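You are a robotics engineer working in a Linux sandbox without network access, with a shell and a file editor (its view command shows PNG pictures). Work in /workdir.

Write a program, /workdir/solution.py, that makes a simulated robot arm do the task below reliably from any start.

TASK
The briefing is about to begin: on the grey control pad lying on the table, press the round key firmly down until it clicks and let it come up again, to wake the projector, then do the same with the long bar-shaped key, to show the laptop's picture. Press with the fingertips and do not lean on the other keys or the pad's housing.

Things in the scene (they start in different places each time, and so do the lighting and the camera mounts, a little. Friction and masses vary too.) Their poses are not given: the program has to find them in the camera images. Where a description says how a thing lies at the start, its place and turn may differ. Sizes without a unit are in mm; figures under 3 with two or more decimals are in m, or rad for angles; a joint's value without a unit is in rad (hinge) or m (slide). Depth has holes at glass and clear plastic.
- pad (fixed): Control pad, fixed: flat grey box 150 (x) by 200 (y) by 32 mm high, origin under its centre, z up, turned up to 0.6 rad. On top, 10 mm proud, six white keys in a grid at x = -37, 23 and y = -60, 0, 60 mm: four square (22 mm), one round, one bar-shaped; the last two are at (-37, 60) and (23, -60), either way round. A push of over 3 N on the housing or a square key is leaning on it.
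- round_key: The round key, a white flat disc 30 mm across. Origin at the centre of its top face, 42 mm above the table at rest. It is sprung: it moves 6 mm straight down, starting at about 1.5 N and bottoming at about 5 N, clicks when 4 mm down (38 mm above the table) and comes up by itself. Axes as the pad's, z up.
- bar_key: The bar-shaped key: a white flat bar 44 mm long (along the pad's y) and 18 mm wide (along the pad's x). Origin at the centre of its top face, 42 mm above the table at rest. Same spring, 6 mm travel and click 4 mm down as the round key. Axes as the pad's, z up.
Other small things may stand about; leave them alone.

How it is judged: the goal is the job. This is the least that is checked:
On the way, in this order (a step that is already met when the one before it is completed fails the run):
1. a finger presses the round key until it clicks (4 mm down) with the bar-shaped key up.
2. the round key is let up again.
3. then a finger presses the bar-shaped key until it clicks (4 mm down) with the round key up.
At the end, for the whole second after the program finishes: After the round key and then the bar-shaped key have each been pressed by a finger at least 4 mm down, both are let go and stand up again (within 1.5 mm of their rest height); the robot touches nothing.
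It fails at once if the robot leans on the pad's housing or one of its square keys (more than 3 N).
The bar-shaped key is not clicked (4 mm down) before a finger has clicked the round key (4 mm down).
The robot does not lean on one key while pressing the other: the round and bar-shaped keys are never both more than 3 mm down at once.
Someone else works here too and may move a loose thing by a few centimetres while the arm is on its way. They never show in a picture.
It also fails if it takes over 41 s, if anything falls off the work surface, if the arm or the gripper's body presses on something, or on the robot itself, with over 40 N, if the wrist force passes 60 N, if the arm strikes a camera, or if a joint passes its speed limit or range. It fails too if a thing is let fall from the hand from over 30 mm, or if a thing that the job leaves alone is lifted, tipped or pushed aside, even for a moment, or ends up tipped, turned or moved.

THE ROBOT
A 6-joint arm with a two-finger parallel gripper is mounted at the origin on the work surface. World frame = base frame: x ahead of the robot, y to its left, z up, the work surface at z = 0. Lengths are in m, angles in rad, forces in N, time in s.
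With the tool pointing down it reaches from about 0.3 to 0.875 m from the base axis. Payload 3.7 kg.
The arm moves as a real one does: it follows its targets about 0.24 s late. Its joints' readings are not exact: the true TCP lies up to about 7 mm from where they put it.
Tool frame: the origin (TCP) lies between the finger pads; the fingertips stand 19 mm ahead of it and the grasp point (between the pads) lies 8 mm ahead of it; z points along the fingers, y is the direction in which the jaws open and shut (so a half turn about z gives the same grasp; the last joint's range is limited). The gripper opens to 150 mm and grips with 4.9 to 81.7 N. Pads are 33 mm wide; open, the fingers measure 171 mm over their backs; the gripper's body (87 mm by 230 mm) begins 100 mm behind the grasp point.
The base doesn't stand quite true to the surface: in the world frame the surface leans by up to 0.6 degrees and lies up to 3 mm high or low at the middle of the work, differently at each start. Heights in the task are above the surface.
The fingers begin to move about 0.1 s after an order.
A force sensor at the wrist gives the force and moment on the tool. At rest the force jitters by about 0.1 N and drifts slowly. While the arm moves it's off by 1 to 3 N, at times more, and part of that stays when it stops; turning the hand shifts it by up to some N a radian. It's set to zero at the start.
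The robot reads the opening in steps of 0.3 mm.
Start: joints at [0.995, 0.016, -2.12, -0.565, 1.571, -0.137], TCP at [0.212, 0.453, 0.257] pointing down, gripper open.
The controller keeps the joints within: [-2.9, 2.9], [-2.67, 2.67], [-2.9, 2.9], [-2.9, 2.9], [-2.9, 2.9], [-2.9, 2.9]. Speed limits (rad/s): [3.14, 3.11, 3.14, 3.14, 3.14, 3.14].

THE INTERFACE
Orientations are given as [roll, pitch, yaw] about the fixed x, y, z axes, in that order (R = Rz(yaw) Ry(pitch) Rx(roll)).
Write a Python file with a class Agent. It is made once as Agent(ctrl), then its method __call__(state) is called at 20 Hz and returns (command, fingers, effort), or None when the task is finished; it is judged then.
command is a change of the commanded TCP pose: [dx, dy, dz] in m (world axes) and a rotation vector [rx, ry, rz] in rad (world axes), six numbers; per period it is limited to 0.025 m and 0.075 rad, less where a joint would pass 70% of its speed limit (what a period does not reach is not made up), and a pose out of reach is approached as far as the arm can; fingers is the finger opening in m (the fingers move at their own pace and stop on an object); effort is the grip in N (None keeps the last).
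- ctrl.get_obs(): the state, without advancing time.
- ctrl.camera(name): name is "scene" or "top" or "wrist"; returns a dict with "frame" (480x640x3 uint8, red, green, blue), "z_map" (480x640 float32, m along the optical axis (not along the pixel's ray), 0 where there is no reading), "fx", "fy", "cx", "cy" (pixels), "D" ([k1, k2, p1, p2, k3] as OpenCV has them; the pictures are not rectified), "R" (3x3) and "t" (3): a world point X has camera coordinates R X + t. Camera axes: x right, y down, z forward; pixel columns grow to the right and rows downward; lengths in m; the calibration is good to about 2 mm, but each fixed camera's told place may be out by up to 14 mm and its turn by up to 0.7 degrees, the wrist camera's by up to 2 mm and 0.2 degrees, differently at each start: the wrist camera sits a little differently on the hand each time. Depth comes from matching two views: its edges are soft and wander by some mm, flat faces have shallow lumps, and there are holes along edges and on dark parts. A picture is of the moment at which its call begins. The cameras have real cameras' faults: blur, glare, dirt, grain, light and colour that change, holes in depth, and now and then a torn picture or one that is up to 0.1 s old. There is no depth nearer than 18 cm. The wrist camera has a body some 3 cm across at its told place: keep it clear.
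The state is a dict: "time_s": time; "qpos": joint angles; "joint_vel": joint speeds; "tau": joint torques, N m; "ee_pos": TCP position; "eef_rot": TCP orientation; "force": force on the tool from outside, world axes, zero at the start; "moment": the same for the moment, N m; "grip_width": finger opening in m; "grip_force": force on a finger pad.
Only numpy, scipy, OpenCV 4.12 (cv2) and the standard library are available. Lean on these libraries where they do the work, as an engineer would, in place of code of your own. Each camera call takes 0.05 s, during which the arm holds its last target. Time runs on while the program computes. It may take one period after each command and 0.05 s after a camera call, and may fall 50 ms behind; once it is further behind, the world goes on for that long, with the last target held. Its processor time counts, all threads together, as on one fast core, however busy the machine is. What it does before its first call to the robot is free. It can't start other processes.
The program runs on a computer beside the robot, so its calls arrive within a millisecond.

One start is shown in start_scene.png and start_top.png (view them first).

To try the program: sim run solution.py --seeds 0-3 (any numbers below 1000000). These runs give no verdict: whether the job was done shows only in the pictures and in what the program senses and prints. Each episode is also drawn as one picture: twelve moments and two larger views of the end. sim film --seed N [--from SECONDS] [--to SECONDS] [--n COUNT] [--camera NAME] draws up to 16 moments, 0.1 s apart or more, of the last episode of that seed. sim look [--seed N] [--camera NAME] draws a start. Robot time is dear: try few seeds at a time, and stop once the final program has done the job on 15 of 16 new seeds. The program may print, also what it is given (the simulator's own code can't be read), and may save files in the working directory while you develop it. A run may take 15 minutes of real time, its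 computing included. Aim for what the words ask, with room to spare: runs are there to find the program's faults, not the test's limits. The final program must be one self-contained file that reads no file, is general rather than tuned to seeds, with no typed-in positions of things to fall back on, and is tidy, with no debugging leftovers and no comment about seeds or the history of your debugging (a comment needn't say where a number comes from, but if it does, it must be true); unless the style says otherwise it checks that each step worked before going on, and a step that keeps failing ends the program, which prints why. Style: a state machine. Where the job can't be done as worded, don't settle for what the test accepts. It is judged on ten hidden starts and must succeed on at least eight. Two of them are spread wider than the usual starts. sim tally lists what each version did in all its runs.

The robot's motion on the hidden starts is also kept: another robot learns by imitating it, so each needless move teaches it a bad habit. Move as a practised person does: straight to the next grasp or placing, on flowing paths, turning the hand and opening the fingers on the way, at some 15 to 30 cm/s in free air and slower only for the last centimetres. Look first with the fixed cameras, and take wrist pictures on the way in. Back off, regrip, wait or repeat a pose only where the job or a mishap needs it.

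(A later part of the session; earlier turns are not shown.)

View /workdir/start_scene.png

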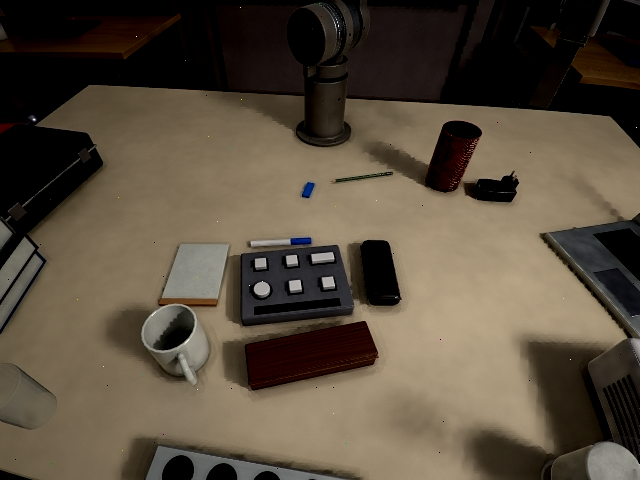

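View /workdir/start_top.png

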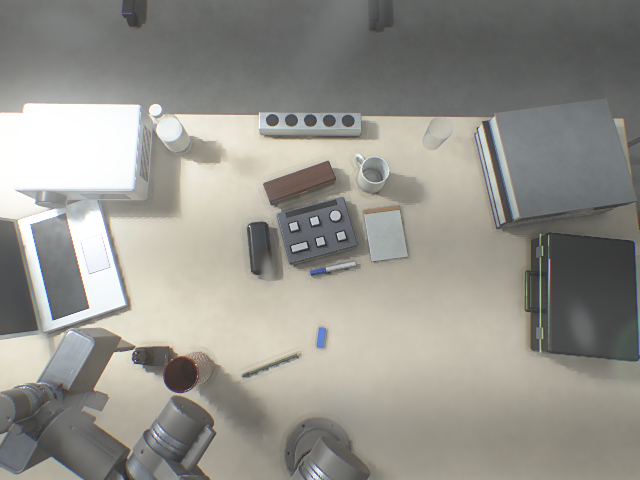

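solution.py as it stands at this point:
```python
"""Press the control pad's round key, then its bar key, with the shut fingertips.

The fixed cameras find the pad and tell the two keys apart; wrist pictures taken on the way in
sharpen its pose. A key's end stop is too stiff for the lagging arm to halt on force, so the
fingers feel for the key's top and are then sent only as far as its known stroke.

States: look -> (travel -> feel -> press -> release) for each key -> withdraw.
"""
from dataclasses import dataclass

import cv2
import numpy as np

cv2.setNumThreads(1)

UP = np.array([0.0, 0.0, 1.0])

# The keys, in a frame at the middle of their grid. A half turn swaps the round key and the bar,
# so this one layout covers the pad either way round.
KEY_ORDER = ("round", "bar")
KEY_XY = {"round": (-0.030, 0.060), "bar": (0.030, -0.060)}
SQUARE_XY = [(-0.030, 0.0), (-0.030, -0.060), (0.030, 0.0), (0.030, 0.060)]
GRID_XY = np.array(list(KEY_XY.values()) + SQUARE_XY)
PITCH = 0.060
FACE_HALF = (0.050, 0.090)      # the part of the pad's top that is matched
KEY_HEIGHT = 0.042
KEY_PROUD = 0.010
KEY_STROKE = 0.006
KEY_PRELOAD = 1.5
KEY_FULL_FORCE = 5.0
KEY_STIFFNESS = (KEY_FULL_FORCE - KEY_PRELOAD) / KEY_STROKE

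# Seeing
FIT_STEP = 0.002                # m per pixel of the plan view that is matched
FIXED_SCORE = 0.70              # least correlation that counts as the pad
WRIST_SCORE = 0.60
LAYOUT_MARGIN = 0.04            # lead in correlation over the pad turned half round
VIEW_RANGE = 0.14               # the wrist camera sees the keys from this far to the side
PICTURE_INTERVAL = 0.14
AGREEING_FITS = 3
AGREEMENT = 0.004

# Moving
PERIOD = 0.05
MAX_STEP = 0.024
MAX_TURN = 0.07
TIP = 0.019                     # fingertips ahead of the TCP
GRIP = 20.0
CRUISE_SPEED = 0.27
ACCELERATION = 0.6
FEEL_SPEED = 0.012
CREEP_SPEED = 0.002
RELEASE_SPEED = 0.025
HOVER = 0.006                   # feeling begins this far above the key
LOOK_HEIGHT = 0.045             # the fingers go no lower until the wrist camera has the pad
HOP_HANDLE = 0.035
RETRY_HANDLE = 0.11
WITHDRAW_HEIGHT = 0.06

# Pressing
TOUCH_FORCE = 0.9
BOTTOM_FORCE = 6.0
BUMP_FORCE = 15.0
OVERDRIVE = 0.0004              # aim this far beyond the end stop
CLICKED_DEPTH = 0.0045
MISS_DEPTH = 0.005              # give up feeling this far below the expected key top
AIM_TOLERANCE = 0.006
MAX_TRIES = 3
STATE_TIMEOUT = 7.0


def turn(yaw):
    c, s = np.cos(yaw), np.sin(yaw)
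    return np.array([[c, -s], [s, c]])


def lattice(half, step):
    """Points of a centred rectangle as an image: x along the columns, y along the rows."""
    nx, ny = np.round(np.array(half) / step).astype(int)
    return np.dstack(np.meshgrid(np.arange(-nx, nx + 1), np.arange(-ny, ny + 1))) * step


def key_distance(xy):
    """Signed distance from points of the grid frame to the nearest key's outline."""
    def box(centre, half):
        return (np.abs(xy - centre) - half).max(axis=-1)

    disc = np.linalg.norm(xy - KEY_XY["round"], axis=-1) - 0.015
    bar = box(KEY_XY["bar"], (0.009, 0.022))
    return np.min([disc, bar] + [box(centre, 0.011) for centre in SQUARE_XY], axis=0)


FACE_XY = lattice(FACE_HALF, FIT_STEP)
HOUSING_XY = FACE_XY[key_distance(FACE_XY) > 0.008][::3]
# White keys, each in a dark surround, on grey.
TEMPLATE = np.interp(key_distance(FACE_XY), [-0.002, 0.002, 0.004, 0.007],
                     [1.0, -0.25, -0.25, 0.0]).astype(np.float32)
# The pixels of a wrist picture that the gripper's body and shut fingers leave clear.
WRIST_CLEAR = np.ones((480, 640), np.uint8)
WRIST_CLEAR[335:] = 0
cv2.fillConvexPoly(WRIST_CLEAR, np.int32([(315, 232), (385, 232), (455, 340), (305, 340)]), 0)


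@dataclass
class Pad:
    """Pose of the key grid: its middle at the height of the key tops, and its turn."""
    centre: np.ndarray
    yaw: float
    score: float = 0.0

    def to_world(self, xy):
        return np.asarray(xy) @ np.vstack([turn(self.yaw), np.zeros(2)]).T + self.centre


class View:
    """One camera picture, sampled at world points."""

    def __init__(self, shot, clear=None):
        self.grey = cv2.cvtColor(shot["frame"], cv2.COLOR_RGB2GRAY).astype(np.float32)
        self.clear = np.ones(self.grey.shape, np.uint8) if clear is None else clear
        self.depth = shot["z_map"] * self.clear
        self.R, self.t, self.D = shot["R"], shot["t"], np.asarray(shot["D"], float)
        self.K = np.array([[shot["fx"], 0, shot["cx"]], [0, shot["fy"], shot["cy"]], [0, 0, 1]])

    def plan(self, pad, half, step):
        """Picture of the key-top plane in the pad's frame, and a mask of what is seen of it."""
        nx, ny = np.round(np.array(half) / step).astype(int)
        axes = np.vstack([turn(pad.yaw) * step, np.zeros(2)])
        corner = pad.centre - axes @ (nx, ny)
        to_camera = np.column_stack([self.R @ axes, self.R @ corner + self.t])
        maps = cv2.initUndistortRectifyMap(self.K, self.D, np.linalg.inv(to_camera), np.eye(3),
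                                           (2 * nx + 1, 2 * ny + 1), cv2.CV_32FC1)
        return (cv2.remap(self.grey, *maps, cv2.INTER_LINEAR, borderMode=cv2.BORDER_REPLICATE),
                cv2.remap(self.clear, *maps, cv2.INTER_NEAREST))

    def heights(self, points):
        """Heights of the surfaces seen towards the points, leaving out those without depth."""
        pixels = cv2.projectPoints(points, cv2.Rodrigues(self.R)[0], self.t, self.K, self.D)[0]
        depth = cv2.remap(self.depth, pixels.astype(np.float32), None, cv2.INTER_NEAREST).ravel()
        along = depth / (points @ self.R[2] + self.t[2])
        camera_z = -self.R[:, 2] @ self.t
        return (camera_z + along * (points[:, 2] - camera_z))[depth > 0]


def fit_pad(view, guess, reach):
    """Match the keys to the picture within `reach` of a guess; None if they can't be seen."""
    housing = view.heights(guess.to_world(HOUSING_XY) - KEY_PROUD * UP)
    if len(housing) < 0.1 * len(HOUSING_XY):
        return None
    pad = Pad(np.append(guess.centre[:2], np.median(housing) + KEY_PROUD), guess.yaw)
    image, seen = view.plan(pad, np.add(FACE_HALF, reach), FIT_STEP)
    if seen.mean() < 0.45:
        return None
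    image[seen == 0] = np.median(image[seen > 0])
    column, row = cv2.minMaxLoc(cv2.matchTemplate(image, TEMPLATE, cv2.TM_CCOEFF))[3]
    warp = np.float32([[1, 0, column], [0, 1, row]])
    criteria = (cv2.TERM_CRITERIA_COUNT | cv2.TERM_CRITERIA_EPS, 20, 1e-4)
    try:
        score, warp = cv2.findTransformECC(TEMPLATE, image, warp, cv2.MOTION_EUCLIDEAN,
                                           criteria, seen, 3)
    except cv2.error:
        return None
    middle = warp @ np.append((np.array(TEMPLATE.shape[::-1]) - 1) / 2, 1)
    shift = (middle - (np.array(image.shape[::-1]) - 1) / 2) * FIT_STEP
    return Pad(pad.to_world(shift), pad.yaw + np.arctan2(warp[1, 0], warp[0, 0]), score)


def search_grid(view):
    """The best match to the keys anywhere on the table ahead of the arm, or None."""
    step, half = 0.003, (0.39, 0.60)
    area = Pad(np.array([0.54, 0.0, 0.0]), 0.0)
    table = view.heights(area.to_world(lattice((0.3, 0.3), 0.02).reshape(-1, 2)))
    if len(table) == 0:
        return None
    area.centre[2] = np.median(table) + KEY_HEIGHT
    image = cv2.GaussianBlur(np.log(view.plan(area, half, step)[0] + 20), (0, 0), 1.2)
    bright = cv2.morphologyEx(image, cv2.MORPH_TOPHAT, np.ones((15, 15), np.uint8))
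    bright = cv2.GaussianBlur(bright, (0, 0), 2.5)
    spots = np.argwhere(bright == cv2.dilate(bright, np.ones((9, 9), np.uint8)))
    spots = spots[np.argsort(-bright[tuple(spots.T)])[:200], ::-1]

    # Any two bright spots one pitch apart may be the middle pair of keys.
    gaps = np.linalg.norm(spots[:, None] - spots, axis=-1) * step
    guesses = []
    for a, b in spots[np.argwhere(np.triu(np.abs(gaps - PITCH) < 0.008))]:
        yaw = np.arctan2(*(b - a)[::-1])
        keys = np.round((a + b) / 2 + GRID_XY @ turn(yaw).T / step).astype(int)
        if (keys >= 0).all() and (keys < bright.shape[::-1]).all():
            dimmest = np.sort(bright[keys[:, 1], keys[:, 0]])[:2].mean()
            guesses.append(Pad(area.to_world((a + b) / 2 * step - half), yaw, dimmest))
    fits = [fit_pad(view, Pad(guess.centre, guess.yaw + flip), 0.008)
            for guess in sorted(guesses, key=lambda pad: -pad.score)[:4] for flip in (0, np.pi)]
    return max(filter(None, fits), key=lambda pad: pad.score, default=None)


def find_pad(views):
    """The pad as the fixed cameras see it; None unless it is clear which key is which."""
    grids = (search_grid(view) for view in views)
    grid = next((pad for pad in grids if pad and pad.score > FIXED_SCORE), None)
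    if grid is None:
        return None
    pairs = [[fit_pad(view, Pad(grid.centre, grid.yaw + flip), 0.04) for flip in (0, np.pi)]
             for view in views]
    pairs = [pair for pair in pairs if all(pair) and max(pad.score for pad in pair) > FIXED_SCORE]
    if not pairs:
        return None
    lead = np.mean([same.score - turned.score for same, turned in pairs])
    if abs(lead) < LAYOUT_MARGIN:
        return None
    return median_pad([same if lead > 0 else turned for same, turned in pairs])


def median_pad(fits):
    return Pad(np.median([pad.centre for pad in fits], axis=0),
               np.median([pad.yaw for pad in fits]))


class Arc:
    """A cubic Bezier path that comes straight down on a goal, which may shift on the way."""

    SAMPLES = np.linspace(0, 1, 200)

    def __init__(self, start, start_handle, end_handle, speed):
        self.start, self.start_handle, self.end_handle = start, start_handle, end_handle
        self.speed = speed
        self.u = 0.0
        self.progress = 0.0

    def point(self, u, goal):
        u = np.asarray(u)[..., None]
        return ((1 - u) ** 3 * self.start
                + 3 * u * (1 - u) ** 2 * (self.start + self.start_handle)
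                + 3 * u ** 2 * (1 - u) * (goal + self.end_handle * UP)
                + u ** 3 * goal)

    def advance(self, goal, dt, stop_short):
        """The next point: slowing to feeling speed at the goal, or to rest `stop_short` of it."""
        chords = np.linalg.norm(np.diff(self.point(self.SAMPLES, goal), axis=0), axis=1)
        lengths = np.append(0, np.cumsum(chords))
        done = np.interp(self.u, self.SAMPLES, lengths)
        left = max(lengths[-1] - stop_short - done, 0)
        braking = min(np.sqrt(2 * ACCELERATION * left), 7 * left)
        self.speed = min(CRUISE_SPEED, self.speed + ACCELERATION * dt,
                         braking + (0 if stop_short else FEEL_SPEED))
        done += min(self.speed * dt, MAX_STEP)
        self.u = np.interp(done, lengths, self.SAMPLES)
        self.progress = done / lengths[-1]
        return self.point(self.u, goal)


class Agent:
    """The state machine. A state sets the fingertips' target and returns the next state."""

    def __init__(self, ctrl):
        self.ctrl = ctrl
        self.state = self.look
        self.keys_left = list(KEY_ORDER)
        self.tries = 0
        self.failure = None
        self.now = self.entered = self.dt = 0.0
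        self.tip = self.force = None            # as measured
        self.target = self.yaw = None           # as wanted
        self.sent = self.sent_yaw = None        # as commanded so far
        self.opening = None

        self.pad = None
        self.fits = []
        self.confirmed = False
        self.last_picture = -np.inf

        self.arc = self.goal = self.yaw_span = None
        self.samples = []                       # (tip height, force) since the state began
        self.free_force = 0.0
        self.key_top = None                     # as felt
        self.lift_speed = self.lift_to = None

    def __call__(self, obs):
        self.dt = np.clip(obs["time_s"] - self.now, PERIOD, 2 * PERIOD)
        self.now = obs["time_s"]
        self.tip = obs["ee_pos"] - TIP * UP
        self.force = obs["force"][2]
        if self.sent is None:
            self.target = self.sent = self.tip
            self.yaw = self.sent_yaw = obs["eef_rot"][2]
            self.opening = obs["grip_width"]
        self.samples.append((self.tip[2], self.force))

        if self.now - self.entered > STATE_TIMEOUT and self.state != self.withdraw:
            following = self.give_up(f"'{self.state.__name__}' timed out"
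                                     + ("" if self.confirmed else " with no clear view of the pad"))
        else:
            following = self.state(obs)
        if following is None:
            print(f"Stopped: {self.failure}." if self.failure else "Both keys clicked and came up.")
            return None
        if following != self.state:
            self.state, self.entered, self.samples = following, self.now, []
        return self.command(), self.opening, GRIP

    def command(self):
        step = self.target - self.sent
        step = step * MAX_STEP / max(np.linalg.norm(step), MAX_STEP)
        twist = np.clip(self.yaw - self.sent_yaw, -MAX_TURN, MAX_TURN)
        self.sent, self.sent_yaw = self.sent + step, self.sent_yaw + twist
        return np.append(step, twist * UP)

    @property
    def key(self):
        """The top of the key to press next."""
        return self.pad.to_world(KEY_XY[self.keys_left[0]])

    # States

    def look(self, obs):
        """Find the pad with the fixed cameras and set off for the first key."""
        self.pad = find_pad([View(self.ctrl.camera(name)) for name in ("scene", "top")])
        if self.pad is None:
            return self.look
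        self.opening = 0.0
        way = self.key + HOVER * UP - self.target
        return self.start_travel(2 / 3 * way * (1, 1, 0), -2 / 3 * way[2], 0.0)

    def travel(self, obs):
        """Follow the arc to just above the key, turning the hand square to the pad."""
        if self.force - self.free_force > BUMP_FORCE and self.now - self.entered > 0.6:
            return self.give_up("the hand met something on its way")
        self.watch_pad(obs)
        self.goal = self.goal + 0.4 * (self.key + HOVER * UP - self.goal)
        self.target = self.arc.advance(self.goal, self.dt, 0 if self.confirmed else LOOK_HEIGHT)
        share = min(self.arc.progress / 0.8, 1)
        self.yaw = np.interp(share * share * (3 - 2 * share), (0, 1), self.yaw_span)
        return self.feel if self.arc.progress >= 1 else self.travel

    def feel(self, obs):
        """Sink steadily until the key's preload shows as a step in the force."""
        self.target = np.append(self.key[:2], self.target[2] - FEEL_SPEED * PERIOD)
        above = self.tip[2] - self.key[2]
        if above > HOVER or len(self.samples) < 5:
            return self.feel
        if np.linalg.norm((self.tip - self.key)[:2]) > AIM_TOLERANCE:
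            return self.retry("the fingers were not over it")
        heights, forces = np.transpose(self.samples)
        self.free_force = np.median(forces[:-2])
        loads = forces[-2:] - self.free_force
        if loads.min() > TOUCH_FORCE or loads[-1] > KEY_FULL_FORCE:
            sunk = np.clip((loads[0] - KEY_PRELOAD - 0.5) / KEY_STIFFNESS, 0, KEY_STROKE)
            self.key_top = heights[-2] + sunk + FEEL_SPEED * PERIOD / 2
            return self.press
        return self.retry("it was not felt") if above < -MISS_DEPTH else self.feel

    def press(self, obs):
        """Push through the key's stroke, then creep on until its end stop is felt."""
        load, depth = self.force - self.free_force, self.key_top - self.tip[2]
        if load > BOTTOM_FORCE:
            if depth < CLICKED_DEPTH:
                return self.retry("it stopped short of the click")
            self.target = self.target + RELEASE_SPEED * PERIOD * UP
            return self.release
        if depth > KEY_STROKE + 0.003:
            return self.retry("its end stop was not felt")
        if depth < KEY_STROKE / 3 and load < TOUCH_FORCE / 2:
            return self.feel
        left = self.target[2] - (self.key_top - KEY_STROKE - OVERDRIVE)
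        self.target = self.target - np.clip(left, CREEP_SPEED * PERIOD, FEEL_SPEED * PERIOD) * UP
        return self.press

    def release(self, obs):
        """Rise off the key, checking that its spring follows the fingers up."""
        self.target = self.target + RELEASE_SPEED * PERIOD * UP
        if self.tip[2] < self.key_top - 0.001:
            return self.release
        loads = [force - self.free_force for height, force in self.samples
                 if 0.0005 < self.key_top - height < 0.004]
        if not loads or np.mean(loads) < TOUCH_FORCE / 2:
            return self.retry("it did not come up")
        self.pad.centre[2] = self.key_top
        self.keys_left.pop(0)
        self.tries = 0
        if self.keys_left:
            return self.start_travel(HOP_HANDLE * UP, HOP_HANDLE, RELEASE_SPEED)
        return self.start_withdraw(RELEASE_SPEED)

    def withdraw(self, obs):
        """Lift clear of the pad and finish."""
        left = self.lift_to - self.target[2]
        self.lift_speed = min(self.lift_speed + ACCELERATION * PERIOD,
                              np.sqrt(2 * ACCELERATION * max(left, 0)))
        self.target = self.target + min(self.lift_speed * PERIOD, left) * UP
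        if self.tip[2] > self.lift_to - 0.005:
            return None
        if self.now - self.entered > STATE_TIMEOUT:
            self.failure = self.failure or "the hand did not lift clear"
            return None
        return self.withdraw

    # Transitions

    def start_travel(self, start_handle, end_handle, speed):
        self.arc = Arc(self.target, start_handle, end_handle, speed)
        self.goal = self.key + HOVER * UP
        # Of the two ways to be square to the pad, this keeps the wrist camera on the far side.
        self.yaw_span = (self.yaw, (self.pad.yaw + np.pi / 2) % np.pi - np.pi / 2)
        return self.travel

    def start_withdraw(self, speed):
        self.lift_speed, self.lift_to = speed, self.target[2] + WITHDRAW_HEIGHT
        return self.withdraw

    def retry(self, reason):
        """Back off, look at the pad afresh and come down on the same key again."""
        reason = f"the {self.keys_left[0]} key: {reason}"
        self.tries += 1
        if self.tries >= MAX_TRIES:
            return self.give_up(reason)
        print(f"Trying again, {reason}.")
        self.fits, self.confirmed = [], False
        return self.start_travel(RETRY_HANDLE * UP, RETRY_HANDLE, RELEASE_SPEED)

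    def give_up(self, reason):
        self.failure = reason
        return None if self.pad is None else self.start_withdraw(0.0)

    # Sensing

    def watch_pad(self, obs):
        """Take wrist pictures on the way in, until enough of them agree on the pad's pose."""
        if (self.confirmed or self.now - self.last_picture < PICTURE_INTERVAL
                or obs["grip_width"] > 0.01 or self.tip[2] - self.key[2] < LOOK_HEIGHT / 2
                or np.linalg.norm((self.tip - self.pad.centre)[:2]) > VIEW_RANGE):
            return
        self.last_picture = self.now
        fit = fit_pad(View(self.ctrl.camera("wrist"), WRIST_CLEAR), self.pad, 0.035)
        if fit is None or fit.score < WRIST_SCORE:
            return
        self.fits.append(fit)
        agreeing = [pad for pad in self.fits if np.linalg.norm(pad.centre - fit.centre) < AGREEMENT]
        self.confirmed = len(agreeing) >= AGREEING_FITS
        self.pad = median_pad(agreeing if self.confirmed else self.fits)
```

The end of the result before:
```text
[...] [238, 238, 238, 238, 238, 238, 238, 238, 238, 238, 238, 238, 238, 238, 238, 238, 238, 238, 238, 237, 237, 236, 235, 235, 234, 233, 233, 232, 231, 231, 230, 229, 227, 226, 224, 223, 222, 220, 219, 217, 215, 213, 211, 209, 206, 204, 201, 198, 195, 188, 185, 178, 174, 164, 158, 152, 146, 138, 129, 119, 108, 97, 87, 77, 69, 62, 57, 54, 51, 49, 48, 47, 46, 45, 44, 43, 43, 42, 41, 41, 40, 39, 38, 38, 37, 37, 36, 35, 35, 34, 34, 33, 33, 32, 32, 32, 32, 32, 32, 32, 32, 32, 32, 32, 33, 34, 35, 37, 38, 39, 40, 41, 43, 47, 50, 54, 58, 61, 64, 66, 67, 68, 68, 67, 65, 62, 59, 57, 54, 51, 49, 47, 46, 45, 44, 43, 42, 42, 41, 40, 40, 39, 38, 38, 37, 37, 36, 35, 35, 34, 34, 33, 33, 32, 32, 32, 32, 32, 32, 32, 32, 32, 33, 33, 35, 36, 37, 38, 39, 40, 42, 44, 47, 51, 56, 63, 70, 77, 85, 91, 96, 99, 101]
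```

```bash
cd /workdir; python3 - <<'E'
s=open('solution.py').read()
def rep(a,b):
    global s
    assert s.count(a)==1,a
    s=s.replace(a,b)
rep("# (tip height, force) since the state began","# (tip height, force) of this way down or up")
rep("self.state, self.entered, self.samples = following, self.now, []","self.state, self.entered = following, self.now")
rep("        return self.feel if self.arc.progress >= 1 else self.travel\n","        if self.arc.progress < 1:\n            return self.travel\n        self.samples = []\n        return self.feel\n")
rep("""            self.target = self.target + RELEASE_SPEED * PERIOD * UP
            return self.release
        if depth >""","""            print(f"The {self.keys_left[0]} key bottomed {depth * 1000:.1f} mm down.")
            self.target = self.target + RELEASE_SPEED * PERIOD * UP
            self.samples = []
            return self.release
        if depth >""")
rep("""load < TOUCH_FORCE / 2:
            return self.feel
""","""load < TOUCH_FORCE / 2:
            return self.feel                    # the step was noise, not the key
""")
open('solution.py','w').write(s)
E
cat > inj.py <<'E'

_B=Agent
class Agent(_B):
    n=0;k=0
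    def __call__(s,o):
        if s.confirmed and s.n==0: s.n=1; s.pad.centre[2]+=.009; print('inject: key believed 9 mm high')
        if s.state==s.feel and s.keys_left==['bar'] and s.tip[2]-s.key[2]<.0045 and s.k<2:
            s.k+=1; o=dict(o,force=o['force']+[0,0,1.5]); print('inject: false touch')
        return _B.__call__(s,o)
E
cat solution.py tail.py inj.py > dev.py; sim run dev.py --seeds 5-6
```

```text
seed 5: ran (11.9 s)
  peaks (forces smoothed over 0.04 s; joint_speed as a share of its limit): {'wrist_N': 11.81, 'joint_speed': 0.29}
  printed:
    inject: key believed 9 mm high
    Trying again, the round key: it was not felt.
    The round key bottomed 5.8 mm down.
    inject: false touch
    inject: false touch
    The bar key bottomed 6.0 mm down.
    Both keys clicked and came up.
    fixed [0.94, 0.78, 0.93, 0.75] [533.1, 156.4, 42.5] wrist [([530.9, 163.7, 37.7], 0.96), ([530.9, 164.0, 38.1], 0.97), ([530.8, 164.1, 38.2], 0.97), ([530.9, 164.0, 38.4], 0.94), ([530.7, 164.1, 38.3], 0.96), ([530.6, 164.3, 38.3], 0.96)] yaw -0.25
    travel@0.00 feel@2.45 travel@3.70 feel@5.05 press@5.75(top-pred 2.5 base -0.4) release@6.25(depth 5.8) travel@6.75(pk 10 back [3.6, 3.5, 2.1]) feel@7.75 press@8.35(top-pred 3.7 base -0.2) feel@8.40 press@8.75(top-pred -0.9 base -0.1) release@9.30(depth 6.0) withdraw@9.80(pk 10 back [3.4, 2.3])
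seed 6: ran (12.95 s, 0.05 s of it while the program computed)
  peaks (forces smoothed over 0.04 s; joint_speed as a share of its limit): {'wrist_N': 12.18, 'joint_speed': 0.19}
  printed:
    inject: key believed 9 mm high
    Trying again, the round key: it was not felt.
    The round key bottomed 6.0 mm down.
    inject: false touch
    inject: false touch
    The bar key bottomed 6.1 mm down.
    Both keys clicked and came up.
    fixed [0.91, 0.75, 0.93, 0.75] [639.9, 38.5, 46.6] wrist [([634.2, 41.6, 41.4], 0.93), ([633.9, 41.8, 41.6], 0.92), ([633.7, 41.8, 41.8], 0.88), ([633.8, 41.4, 41.9], 0.8), ([633.5, 41.7, 41.9], 0.85), ([633.3, 41.9, 41.8], 0.86)] yaw -0.14
    travel@0.00 feel@3.15 travel@4.40 feel@5.75 press@6.65(top-pred -0.1 base 0.1) release@7.20(depth 6.0) travel@7.70(pk 11 back [2.8, 2.0, 2.1]) feel@8.70 press@9.30(top-pred 3.8 base 0.3) feel@9.35 press@9.70(top-pred -0.6 base 0.2) release@10.35(depth 6.1) withdraw@10.90(pk 9 back [2.8, 1.9, 2.0])
seed 5 drawn, picture: /workdir/pics/film_15_5.png
seed 6 drawn, picture: /workdir/pics/film_15_6.png
2 run
```

```bash
cd /workdir; sim run solution.py --seeds 100-107 | grep -v drawn | sed 's/(forces.*limit)//'; sim run solution.py --seeds 108-115 | grep -v drawn| sed 's/(forces.*limit)//'; ls pics
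```

```text
seed 100: ran (9.32 s, 0.07 s of it while the program computed)
  peaks : {'wrist_N': 13.52, 'joint_speed': 0.32}
  printed:
    The round key bottomed 5.9 mm down.
    The bar key bottomed 6.1 mm down.
    Both keys clicked and came up.
seed 101: ran (10.72 s, 0.07 s of it while the program computed)
  peaks : {'wrist_N': 11.33, 'joint_speed': 0.22}
  printed:
    The round key bottomed 5.9 mm down.
    The bar key bottomed 6.0 mm down.
    Both keys clicked and came up.
seed 102: ran (9.72 s, 0.07 s of it while the program computed)
  peaks : {'wrist_N': 11.46, 'joint_speed': 0.23}
  printed:
    The round key bottomed 6.1 mm down.
    The bar key bottomed 6.0 mm down.
    Both keys clicked and came up.
seed 103: ran (10.4 s, 0.05 s of it while the program computed)
  peaks : {'wrist_N': 12.24, 'joint_speed': 0.2}
  printed:
    The round key bottomed 6.3 mm down.
    The bar key bottomed 6.3 mm down.
    Both keys clicked and came up.
seed 104: ran (10.07 s, 0.07 s of it while the program computed)
  peaks : {'wrist_N': 11.38, 'joint_speed': 0.29}
  printed:
    The round key bottomed 6.2 mm down.
    The bar key bottomed 5.8 mm down.
    Both keys clicked and came up.
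seed 105: ran (14.29 s, 0.09 s of it while the program computed)
  peaks : {'wrist_N': 5.22, 'joint_speed': 0.19}
  printed:
    Trying again, the round key: its end stop was not felt.
    Stopped: 'travel' timed out with no clear view of the pad.
seed 106: ran (10.52 s, 0.07 s of it while the program computed)
  peaks : {'wrist_N': 10.55, 'joint_speed': 0.21}
  printed:
    The round key bottomed 6.3 mm down.
    The bar key bottomed 6.0 mm down.
    Both keys clicked and came up.
seed 107: ran (10.1 s)
  peaks : {'wrist_N': 11.43, 'joint_speed': 0.21}
  printed:
    The round key bottomed 5.9 mm down.
    The bar key bottomed 6.0 mm down.
    Both keys clicked and came up.
8 run
seed 108: ran (10.63 s, 0.08 s of it while the program computed)
  peaks : {'wrist_N': 10.2, 'joint_speed': 0.21}
  printed:
    The round key bottomed 5.8 mm down.
    The bar key bottomed 6.5 mm down.
    Both keys clicked and came up.
seed 109: ran (10.05 s)
  peaks : {'wrist_N': 11.21, 'joint_speed': 0.2}
  printed:
    The round key bottomed 5.8 mm down.
    The bar key bottomed 5.8 mm down.
    Both keys clicked and came up.
seed 110: ran (10.41 s, 0.11 s of it while the program computed)
  peaks : {'wrist_N': 11.14, 'joint_speed': 0.24}
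  printed:
    The round key bottomed 6.1 mm down.
    The bar key bottomed 5.9 mm down.
    Both keys clicked and came up.
seed 111: ran (10.86 s, 0.06 s of it while the program computed)
  peaks : {'wrist_N': 11.02, 'joint_speed': 0.21}
  printed:
    The round key bottomed 6.3 mm down.
    The bar key bottomed 5.9 mm down.
    Both keys clicked and came up.
seed 112: ran (10.17 s, 0.07 s of it while the program computed)
  peaks : {'wrist_N': 10.14, 'joint_speed': 0.33}
  printed:
    The round key bottomed 6.2 mm down.
    The bar key bottomed 6.3 mm down.
    Both keys clicked and came up.
seed 113: ran (10.32 s, 0.07 s of it while the program computed)
  peaks : {'wrist_N': 11.37, 'joint_speed': 0.24}
  printed:
    The round key bottomed 6.0 mm down.
    The bar key bottomed 6.1 mm down.
    Both keys clicked and came up.
seed 114: ran (11.06 s, 0.06 s of it while the program computed)
  peaks : {'wrist_N': 9.73, 'joint_speed': 0.22}
  printed:
    The round key bottomed 6.3 mm down.
    The bar key bottomed 6.2 mm down.
    Both keys clicked and came up.
seed 115: ran (10.02 s, 0.07 s of it while the program computed)
  peaks : {'wrist_N': 10.8, 'joint_speed': 0.22}
  printed:
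    The round key bottomed 6.2 mm down.
    The bar key bottomed 6.0 mm down.
    Both keys clicked and came up.
8 run
film_13_0.png
film_13_1.png
film_13_2.png
film_13_3.png
film_15_5.png
film_15_6.png
film_23_100.png
film_23_101.png
film_23_102.png
film_23_103.png
film_23_104.png
film_23_105.png
film_23_106.png
film_23_107.png
film_31_108.png
film_31_109.png
film_31_110.png
film_31_111.png
film_31_112.png
film_31_113.png
film_31_114.png
film_31_115.png
film_8_3.png
film_8_4.png
film_9_3.png
```

```bash
cd /workdir; rm data/r*.pkl; cat > inj.py <<'E'

_V=View; SH=[]
class View(_V):
    def __init__(s,shot,clear=None):
        _V.__init__(s,shot,clear)
        if clear is not None and len(SH)<14:
            SH.append(shot)
            if len(SH)==14: pickle.dump(SH,open('data/w.pkl','wb'))
E
cat solution.py tail.py inj.py > dev.py; sim run dev.py --seeds 105-105 | cut -c1-1200; python3 - <<'E'
import pickle,glob
log=pickle.load(open(glob.glob('data/r*.pkl')[0],'rb'))[0]
for o,p,a in log:
    if 2.8<o['time_s']<6.2: print(a,'%.2f'%o['time_s'],(p*1e3).round(1),(o['ee_pos']*1e3-[0,0,19]).round(1),o['force'].round(2))
E
```

View /workdir/pics/film_23_105.png

```text
seed 105: ran (14.27 s, 0.07 s of it while the program computed)
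  peaks (forces smoothed over 0.04 s; joint_speed as a share of its limit): {'wrist_N': 5.21, 'joint_speed': 0.19}
  printed:
    Trying again, the round key: its end stop was not felt.
    Stopped: 'travel' timed out with no clear view of the pad.
    fixed [0.86, 0.7, 0.94, 0.76] [637.3, 219.2, 58.8] wrist [([643.0, 226.6, 39.1], 0.97), ([642.4, 226.6, 39.5], 0.96), ([641.9, 226.8, 39.6], 0.94), ([640.7, 226.1, 40.7], 0.52), ([640.2, 226.2, 40.5], 0.57), ([640.1, 226.6, 40.5], 0.59), ([640.4, 226.1, 40.6], 0.56), ([640.4, 226.0, 40.6], 0.55), ([640.0, 226.4, 40.7], 0.55), ([640.1, 226.4, 40.6], 0.54), ([640.1, 226.4, 40.6], 0.54), ([640.1, 226.4, 40.6], 0.54), ([640.1, 226.4, 40.6], 0.54), ([640.1, 226.4, 40.6], 0.54), ([640.1, 226.4, 40.6], 0.54), ([640.1, 226.4, 40.6], 0.54), ([640.1, 226.4, 40.5], 0.54), ([640.1, 226.4, 40.6], 0.54), ([640.1, 226.4, 40.7], 0.54), ([640.1, 226.4, 40.6], 0.54), ([640.1, 226.4, 40.6], 0.54), ([640.1, 226.4, 40.6], 0.54), ([640.1, 226.4, 40.6], 0.54), ([640.1, 226.4, 40.7], 0.54), ([640.1, 226.4, 40.7], 0.54), ([640.1, 226.4, 40.6], 0.54), ([640.1, 226.4, 40.6], 0.54), ([640.1, 226.4, 40.6], 0.54), ([640.1, 226.4, 40.6], 0.54), ([640.1, 226.4, 40.6], 0.54), ([640.1, 226.4, 40.6], 0.54), ([640.1, 226.4, 40.6], 0.54), ([640.1, 226.4, 40.6], 0.54), ([640.1, 226.4, 40.6], 0.54), ([640.1, 226.4, 40.6], 0.54), ([640.1, 226.4, 40.6], 0.54), ([640.1, 226.4, 40.7], 0.54), ([640.1, 226.4, 40.6], 0.54)
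    travel@0.00 feel@2.92 press@3.38(top-pred 7.1 base -0.7) travel@5.17 withdraw@12.18
seed 105 drawn, picture: /workdir/pics/film_32_105.png
1 run
travel 2.83 [673.4 167.1  47. ] [665.8 171.6  81.7] [ 0.89 -1.07 -0.54]
travel 2.88 [673.4 167.1  45.9] [667.9 169.7  72.7] [ 2.24 -0.78 -0.69]
travel 2.92 [673.4 167.1  45.5] [669.4 168.5  65.4] [ 1.86 -1.59  0.1 ]
feel 2.98 [673.4 167.1  44.9] [670.5 167.7  59.8] [ 1.17 -2.2  -1.37]
feel 3.02 [673.4 167.1  44.3] [671.4 167.4  55.7] [ 0.7  -1.45 -0.72]
feel 3.08 [673.4 167.1  43.7] [672.1 167.3  52.9] [ 0.6  -1.55 -0.84]
feel 3.12 [673.4 167.1  43.1] [672.6 167.4  50.9] [ 0.96 -1.34 -0.76]
feel 3.17 [673.4 167.1  42.5] [673.1 167.4  49.5] [ 0.42 -1.32 -0.15]
feel 3.23 [673.4 167.1  41.9] [673.4 167.5  48.3] [ 1.16 -1.38  0.09]
feel 3.27 [673.4 167.1  41.3] [673.6 167.5  47.3] [ 1.25 -1.24  0.06]
feel 3.33 [673.4 167.1  40.7] [673.7 167.5  46.3] [ 1.29 -1.14  0.46]
feel 3.38 [673.4 167.1  40.1] [673.8 167.5  45.4] [ 1.02 -1.07  0.83]
press 3.42 [673.4 167.1  40. ] [673.9 167.5  44.6] [ 1.03 -0.66  0.2 ]
press 3.48 [673.4 167.1  39.9] [674.  167.5  43.8] [ 0.92 -0.52  0.35]
press 3.52 [673.4 167.1  39.8] [674.1 167.5  43.1] [ 0.79 -0.54  0.02]
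press 3.58 [673.4 167.1  39.7] [674.1 167.5  42.4] [ 0.98 -0.38  0.17]
press 3.62 [673.4 167.1  39.6] [674.  167.4  41.8] [ 0.97 -0.8  -0.4 ]
press 3.67 [673.4 167.1  39.5] [674.  167.4  41.5] [ 0.48 -0.57  1.59]
press 3.73 [673.4 167.1  39.4] [674.  167.4  41.2] [ 0.86 -0.61  1.55]
press 3.77 [673.4 167.1  39.3] [674.  167.4  41. ] [ 1.08 -0.7   1.53]
press 3.83 [673.4 167.1  39.2] [674.  167.4  40.9] [ 1.15 -0.66  1.74]
press 3.88 [673.4 167.1  39.1] [674.  167.4  40.7] [ 1.54 -0.57  1.87]
press 3.92 [673.4 167.1  39. ] [674.  167.4  40.6] [ 1.57 -0.48  2.29]
press 3.98 [673.4 167.1  38.9] [674.  167.4  40.4] [ 1.84 -0.53  2.23]
press 4.03 [673.4 167.1  38.8] [674.  167.4  40.3] [ 2.1  -0.34  2.11]
press 4.08 [673.4 167.1  38.7] [674.  167.4  40.1] [ 2.4  -0.54  2.16]
press 4.12 [673.4 167.1  38.6] [674.  167.4  40. ] [ 2.62 -0.3   2.24]
press 4.17 [673.4 167.1  38.5] [674.  167.4  39.9] [ 2.94 -0.49  2.46]
press 4.22 [673.4 167.1  38.4] [673.9 167.4  39.7] [ 2.88 -0.29  2.33]
press 4.28 [673.4 167.1  38.3] [673.9 167.3  39.6] [ 2.99 -0.29  2.64]
press 4.33 [673.4 167.1  38.2] [673.8 167.3  39.4] [3.16 0.02 2.51]
press 4.38 [673.4 167.1  38.1] [673.8 167.3  39.2] [ 3.28 -0.11  2.68]
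press 4.42 [673.4 167.1  38. ] [673.8 167.3  39.1] [ 3.41 -0.21  2.66]
press 4.47 [673.4 167.1  37.9] [673.7 167.3  39. ] [ 3.42 -0.11  2.79]
press 4.53 [673.4 167.1  37.8] [673.7 167.3  38.9] [ 3.94 -0.12  2.84]
press 4.58 [673.4 167.1  37.7] [673.7 167.3  38.8] [3.96 0.22 2.7 ]
press 4.62 [673.4 167.1  37.6] [673.7 167.3  38.7] [4.01 0.06 3.05]
press 4.67 [673.4 167.1  37.5] [673.7 167.3  38.5] [ 3.77 -0.09  3.13]
press 4.72 [673.4 167.1  37.4] [673.7 167.3  38.4] [ 4.17 -0.27  3.  ]
press 4.78 [673.4 167.1  37.3] [673.7 167.2  38.3] [ 3.69 -0.29  3.3 ]
press 4.83 [673.4 167.1  37.2] [673.6 167.3  38.2] [3.95 0.02 3.34]
press 4.88 [673.4 167.1  37.1] [673.6 167.3  38.1] [ 3.93 -0.36  3.31]
press 4.92 [673.4 167.1  37. ] [673.6 167.3  38. ] [ 3.87 -0.15  3.6 ]
press 4.97 [673.4 167.1  36.9] [673.6 167.3  37.9] [ 4.09 -0.15  3.37]
press 5.03 [673.4 167.1  36.8] [673.6 167.3  37.8] [ 4.08 -0.01  3.47]
press 5.08 [673.4 167.1  36.7] [673.6 167.3  37.7] [ 4.3  -0.17  3.57]
press 5.12 [673.4 167.1  36.6] [673.6 167.3  37.6] [4.29 0.12 3.56]
press 5.17 [673.4 167.1  36.6] [673.6 167.3  37.5] [4.2  0.14 3.93]
travel 5.22 [673.4 167.1  39.4] [673.6 167.3  37.4] [ 4.51 -0.02  3.73]
travel 5.28 [673.4 167.1  43.6] [673.6 167.3  37.3] [ 4.28 -0.33  3.79]
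travel 5.33 [673.4 167.1  49.4] [673.6 167.3  37.2] [ 4.1  -0.17  3.7 ]
travel 5.38 [673.4 167.1  56.6] [673.6 167.2  37.3] [ 4.63 -0.39  3.56]
travel 5.42 [673.4 167.1  65.4] [673.1 167.2  37.7] [ 3.72 -0.62  2.56]
travel 5.47 [673.4 167.1  75.6] [672.2 167.   39.1] [ 3.05 -0.81  1.34]
travel 5.53 [673.4 167.1  87.4] [671.4 166.9  42. ] [ 0.81 -1.82  0.03]
travel 5.58 [673.4 167.1 100.6] [670.7 166.8  46.5] [ 1.23 -2.   -1.08]
travel 5.62 [673.4 167.1 113.6] [670.8 166.8  53.1] [ 1.69 -0.57 -2.17]
travel 5.67 [673.4 167.1 122.4] [671.3 166.9  61.4] [ 2.09 -0.49 -1.71]
travel 5.72 [673.4 167.1 112.6] [671.7 167.   70.9] [ 1.15 -0.14 -2.14]
travel 5.83 [673.4 167.1  97.1] [672.7 167.1  92.2] [ 1.21 -0.57 -0.64]
travel 5.88 [673.4 167.1  94.8] [673.6 167.3 101.8] [ 2.95 -0.73  0.67]
travel 5.97 [673.4 167.1  91.8] [674.9 167.4 108.9] [ 1.36 -1.11  0.66]
travel 6.03 [673.4 167.1  91.4] [674.3 167.3 106.5] [ 0.71 -1.29  0.41]
travel 6.12 [673.4 167.1  90.8] [672.9 167.2  98.9] [ 1.28 -1.4  -0.74]
travel 6.17 [673.4 167.1  90.7] [672.5 167.1  95.7] [ 0.63 -0.6  -0.25]
```

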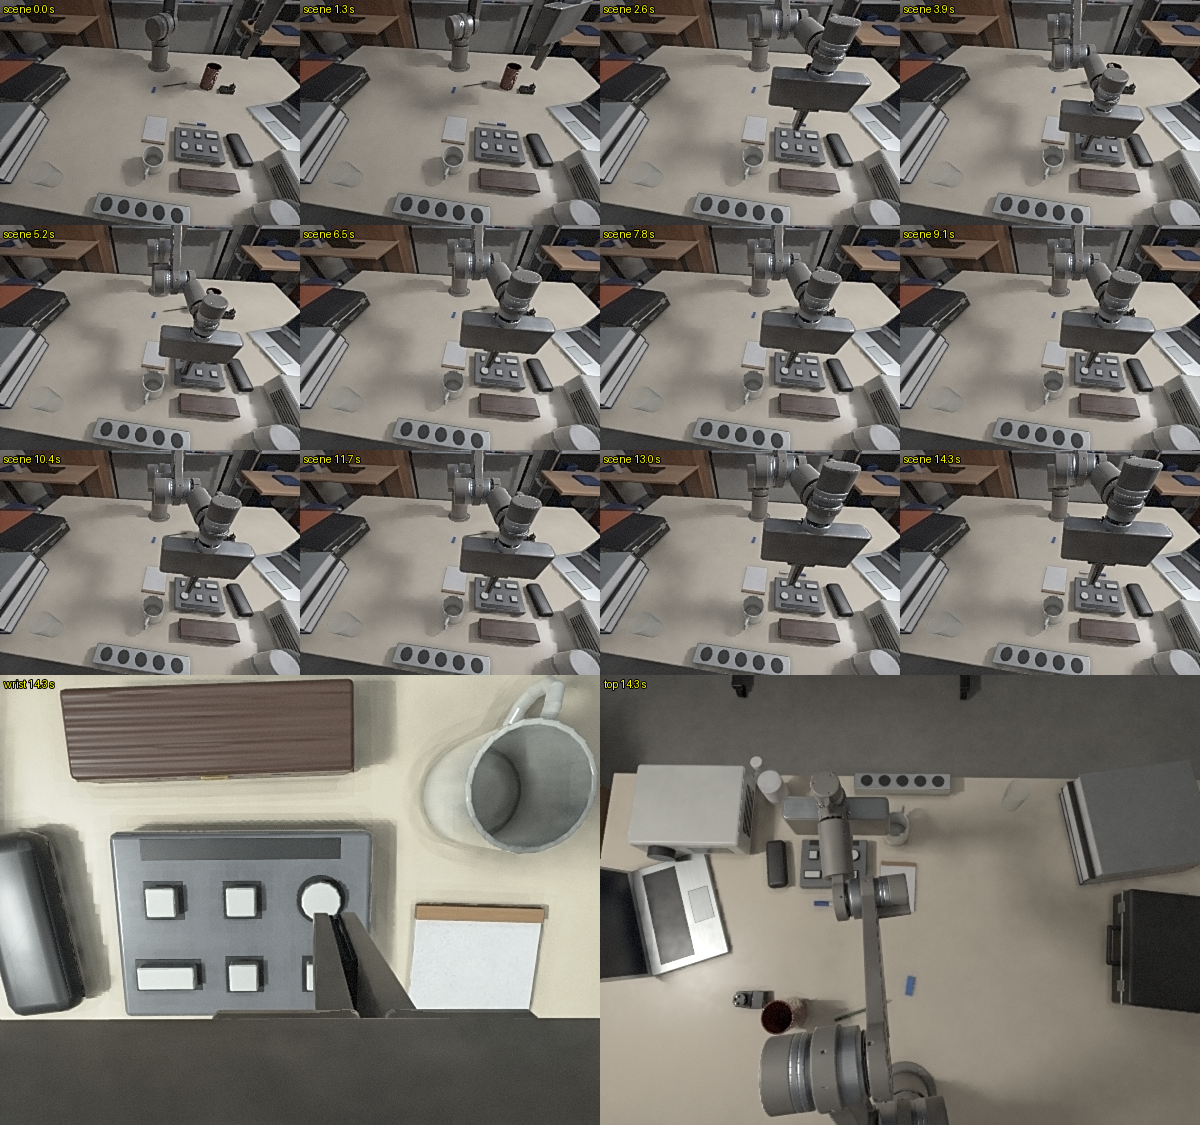

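```bash
cd /workdir; cat > t3.py <<'E'
import pickle
from solution import *
SH=pickle.load(open('data/w.pkl','rb'));P=Pad(np.array([.642,.2266,.0395]),np.pi);r=[]
for i in (0,4,10):
    v=View(SH[i],WRIST_CLEAR);f=fit_pad(v,P,.035);print(f)
    im,seen=v.plan(f,FACE_HALF,FIT_STEP);print(np.corrcoef(im[seen>0],TEMPLATE[seen>0])[0,1],seen.mean())
    a=cv2.resize(np.hstack([im*seen,(TEMPLATE+.25)*200]).astype('u1'),(538,480),interpolation=0)
    r.append(np.hstack([SH[i]['frame'][...,::-1],cv2.cvtColor(a,8)]))
cv2.imwrite('a.png',np.vstack(r))
E
python3 t3.py
```

View /workdir/a.png

```text
Pad(centre=array([0.6429468 , 0.22666046, 0.03927419]), yaw=np.float32(3.1557345), score=0.9674180664325509)
0.9543013941531043 0.830209006679595
Pad(centre=array([0.64009818, 0.22626666, 0.04060818]), yaw=np.float32(3.1668673), score=0.5718370441090358)
0.6030408322603119 0.5210084033613446
Pad(centre=array([0.64054718, 0.22595222, 0.04067334]), yaw=np.float32(3.180488), score=0.5462898683395836)
0.5643022947200894 0.49321266968325794
```

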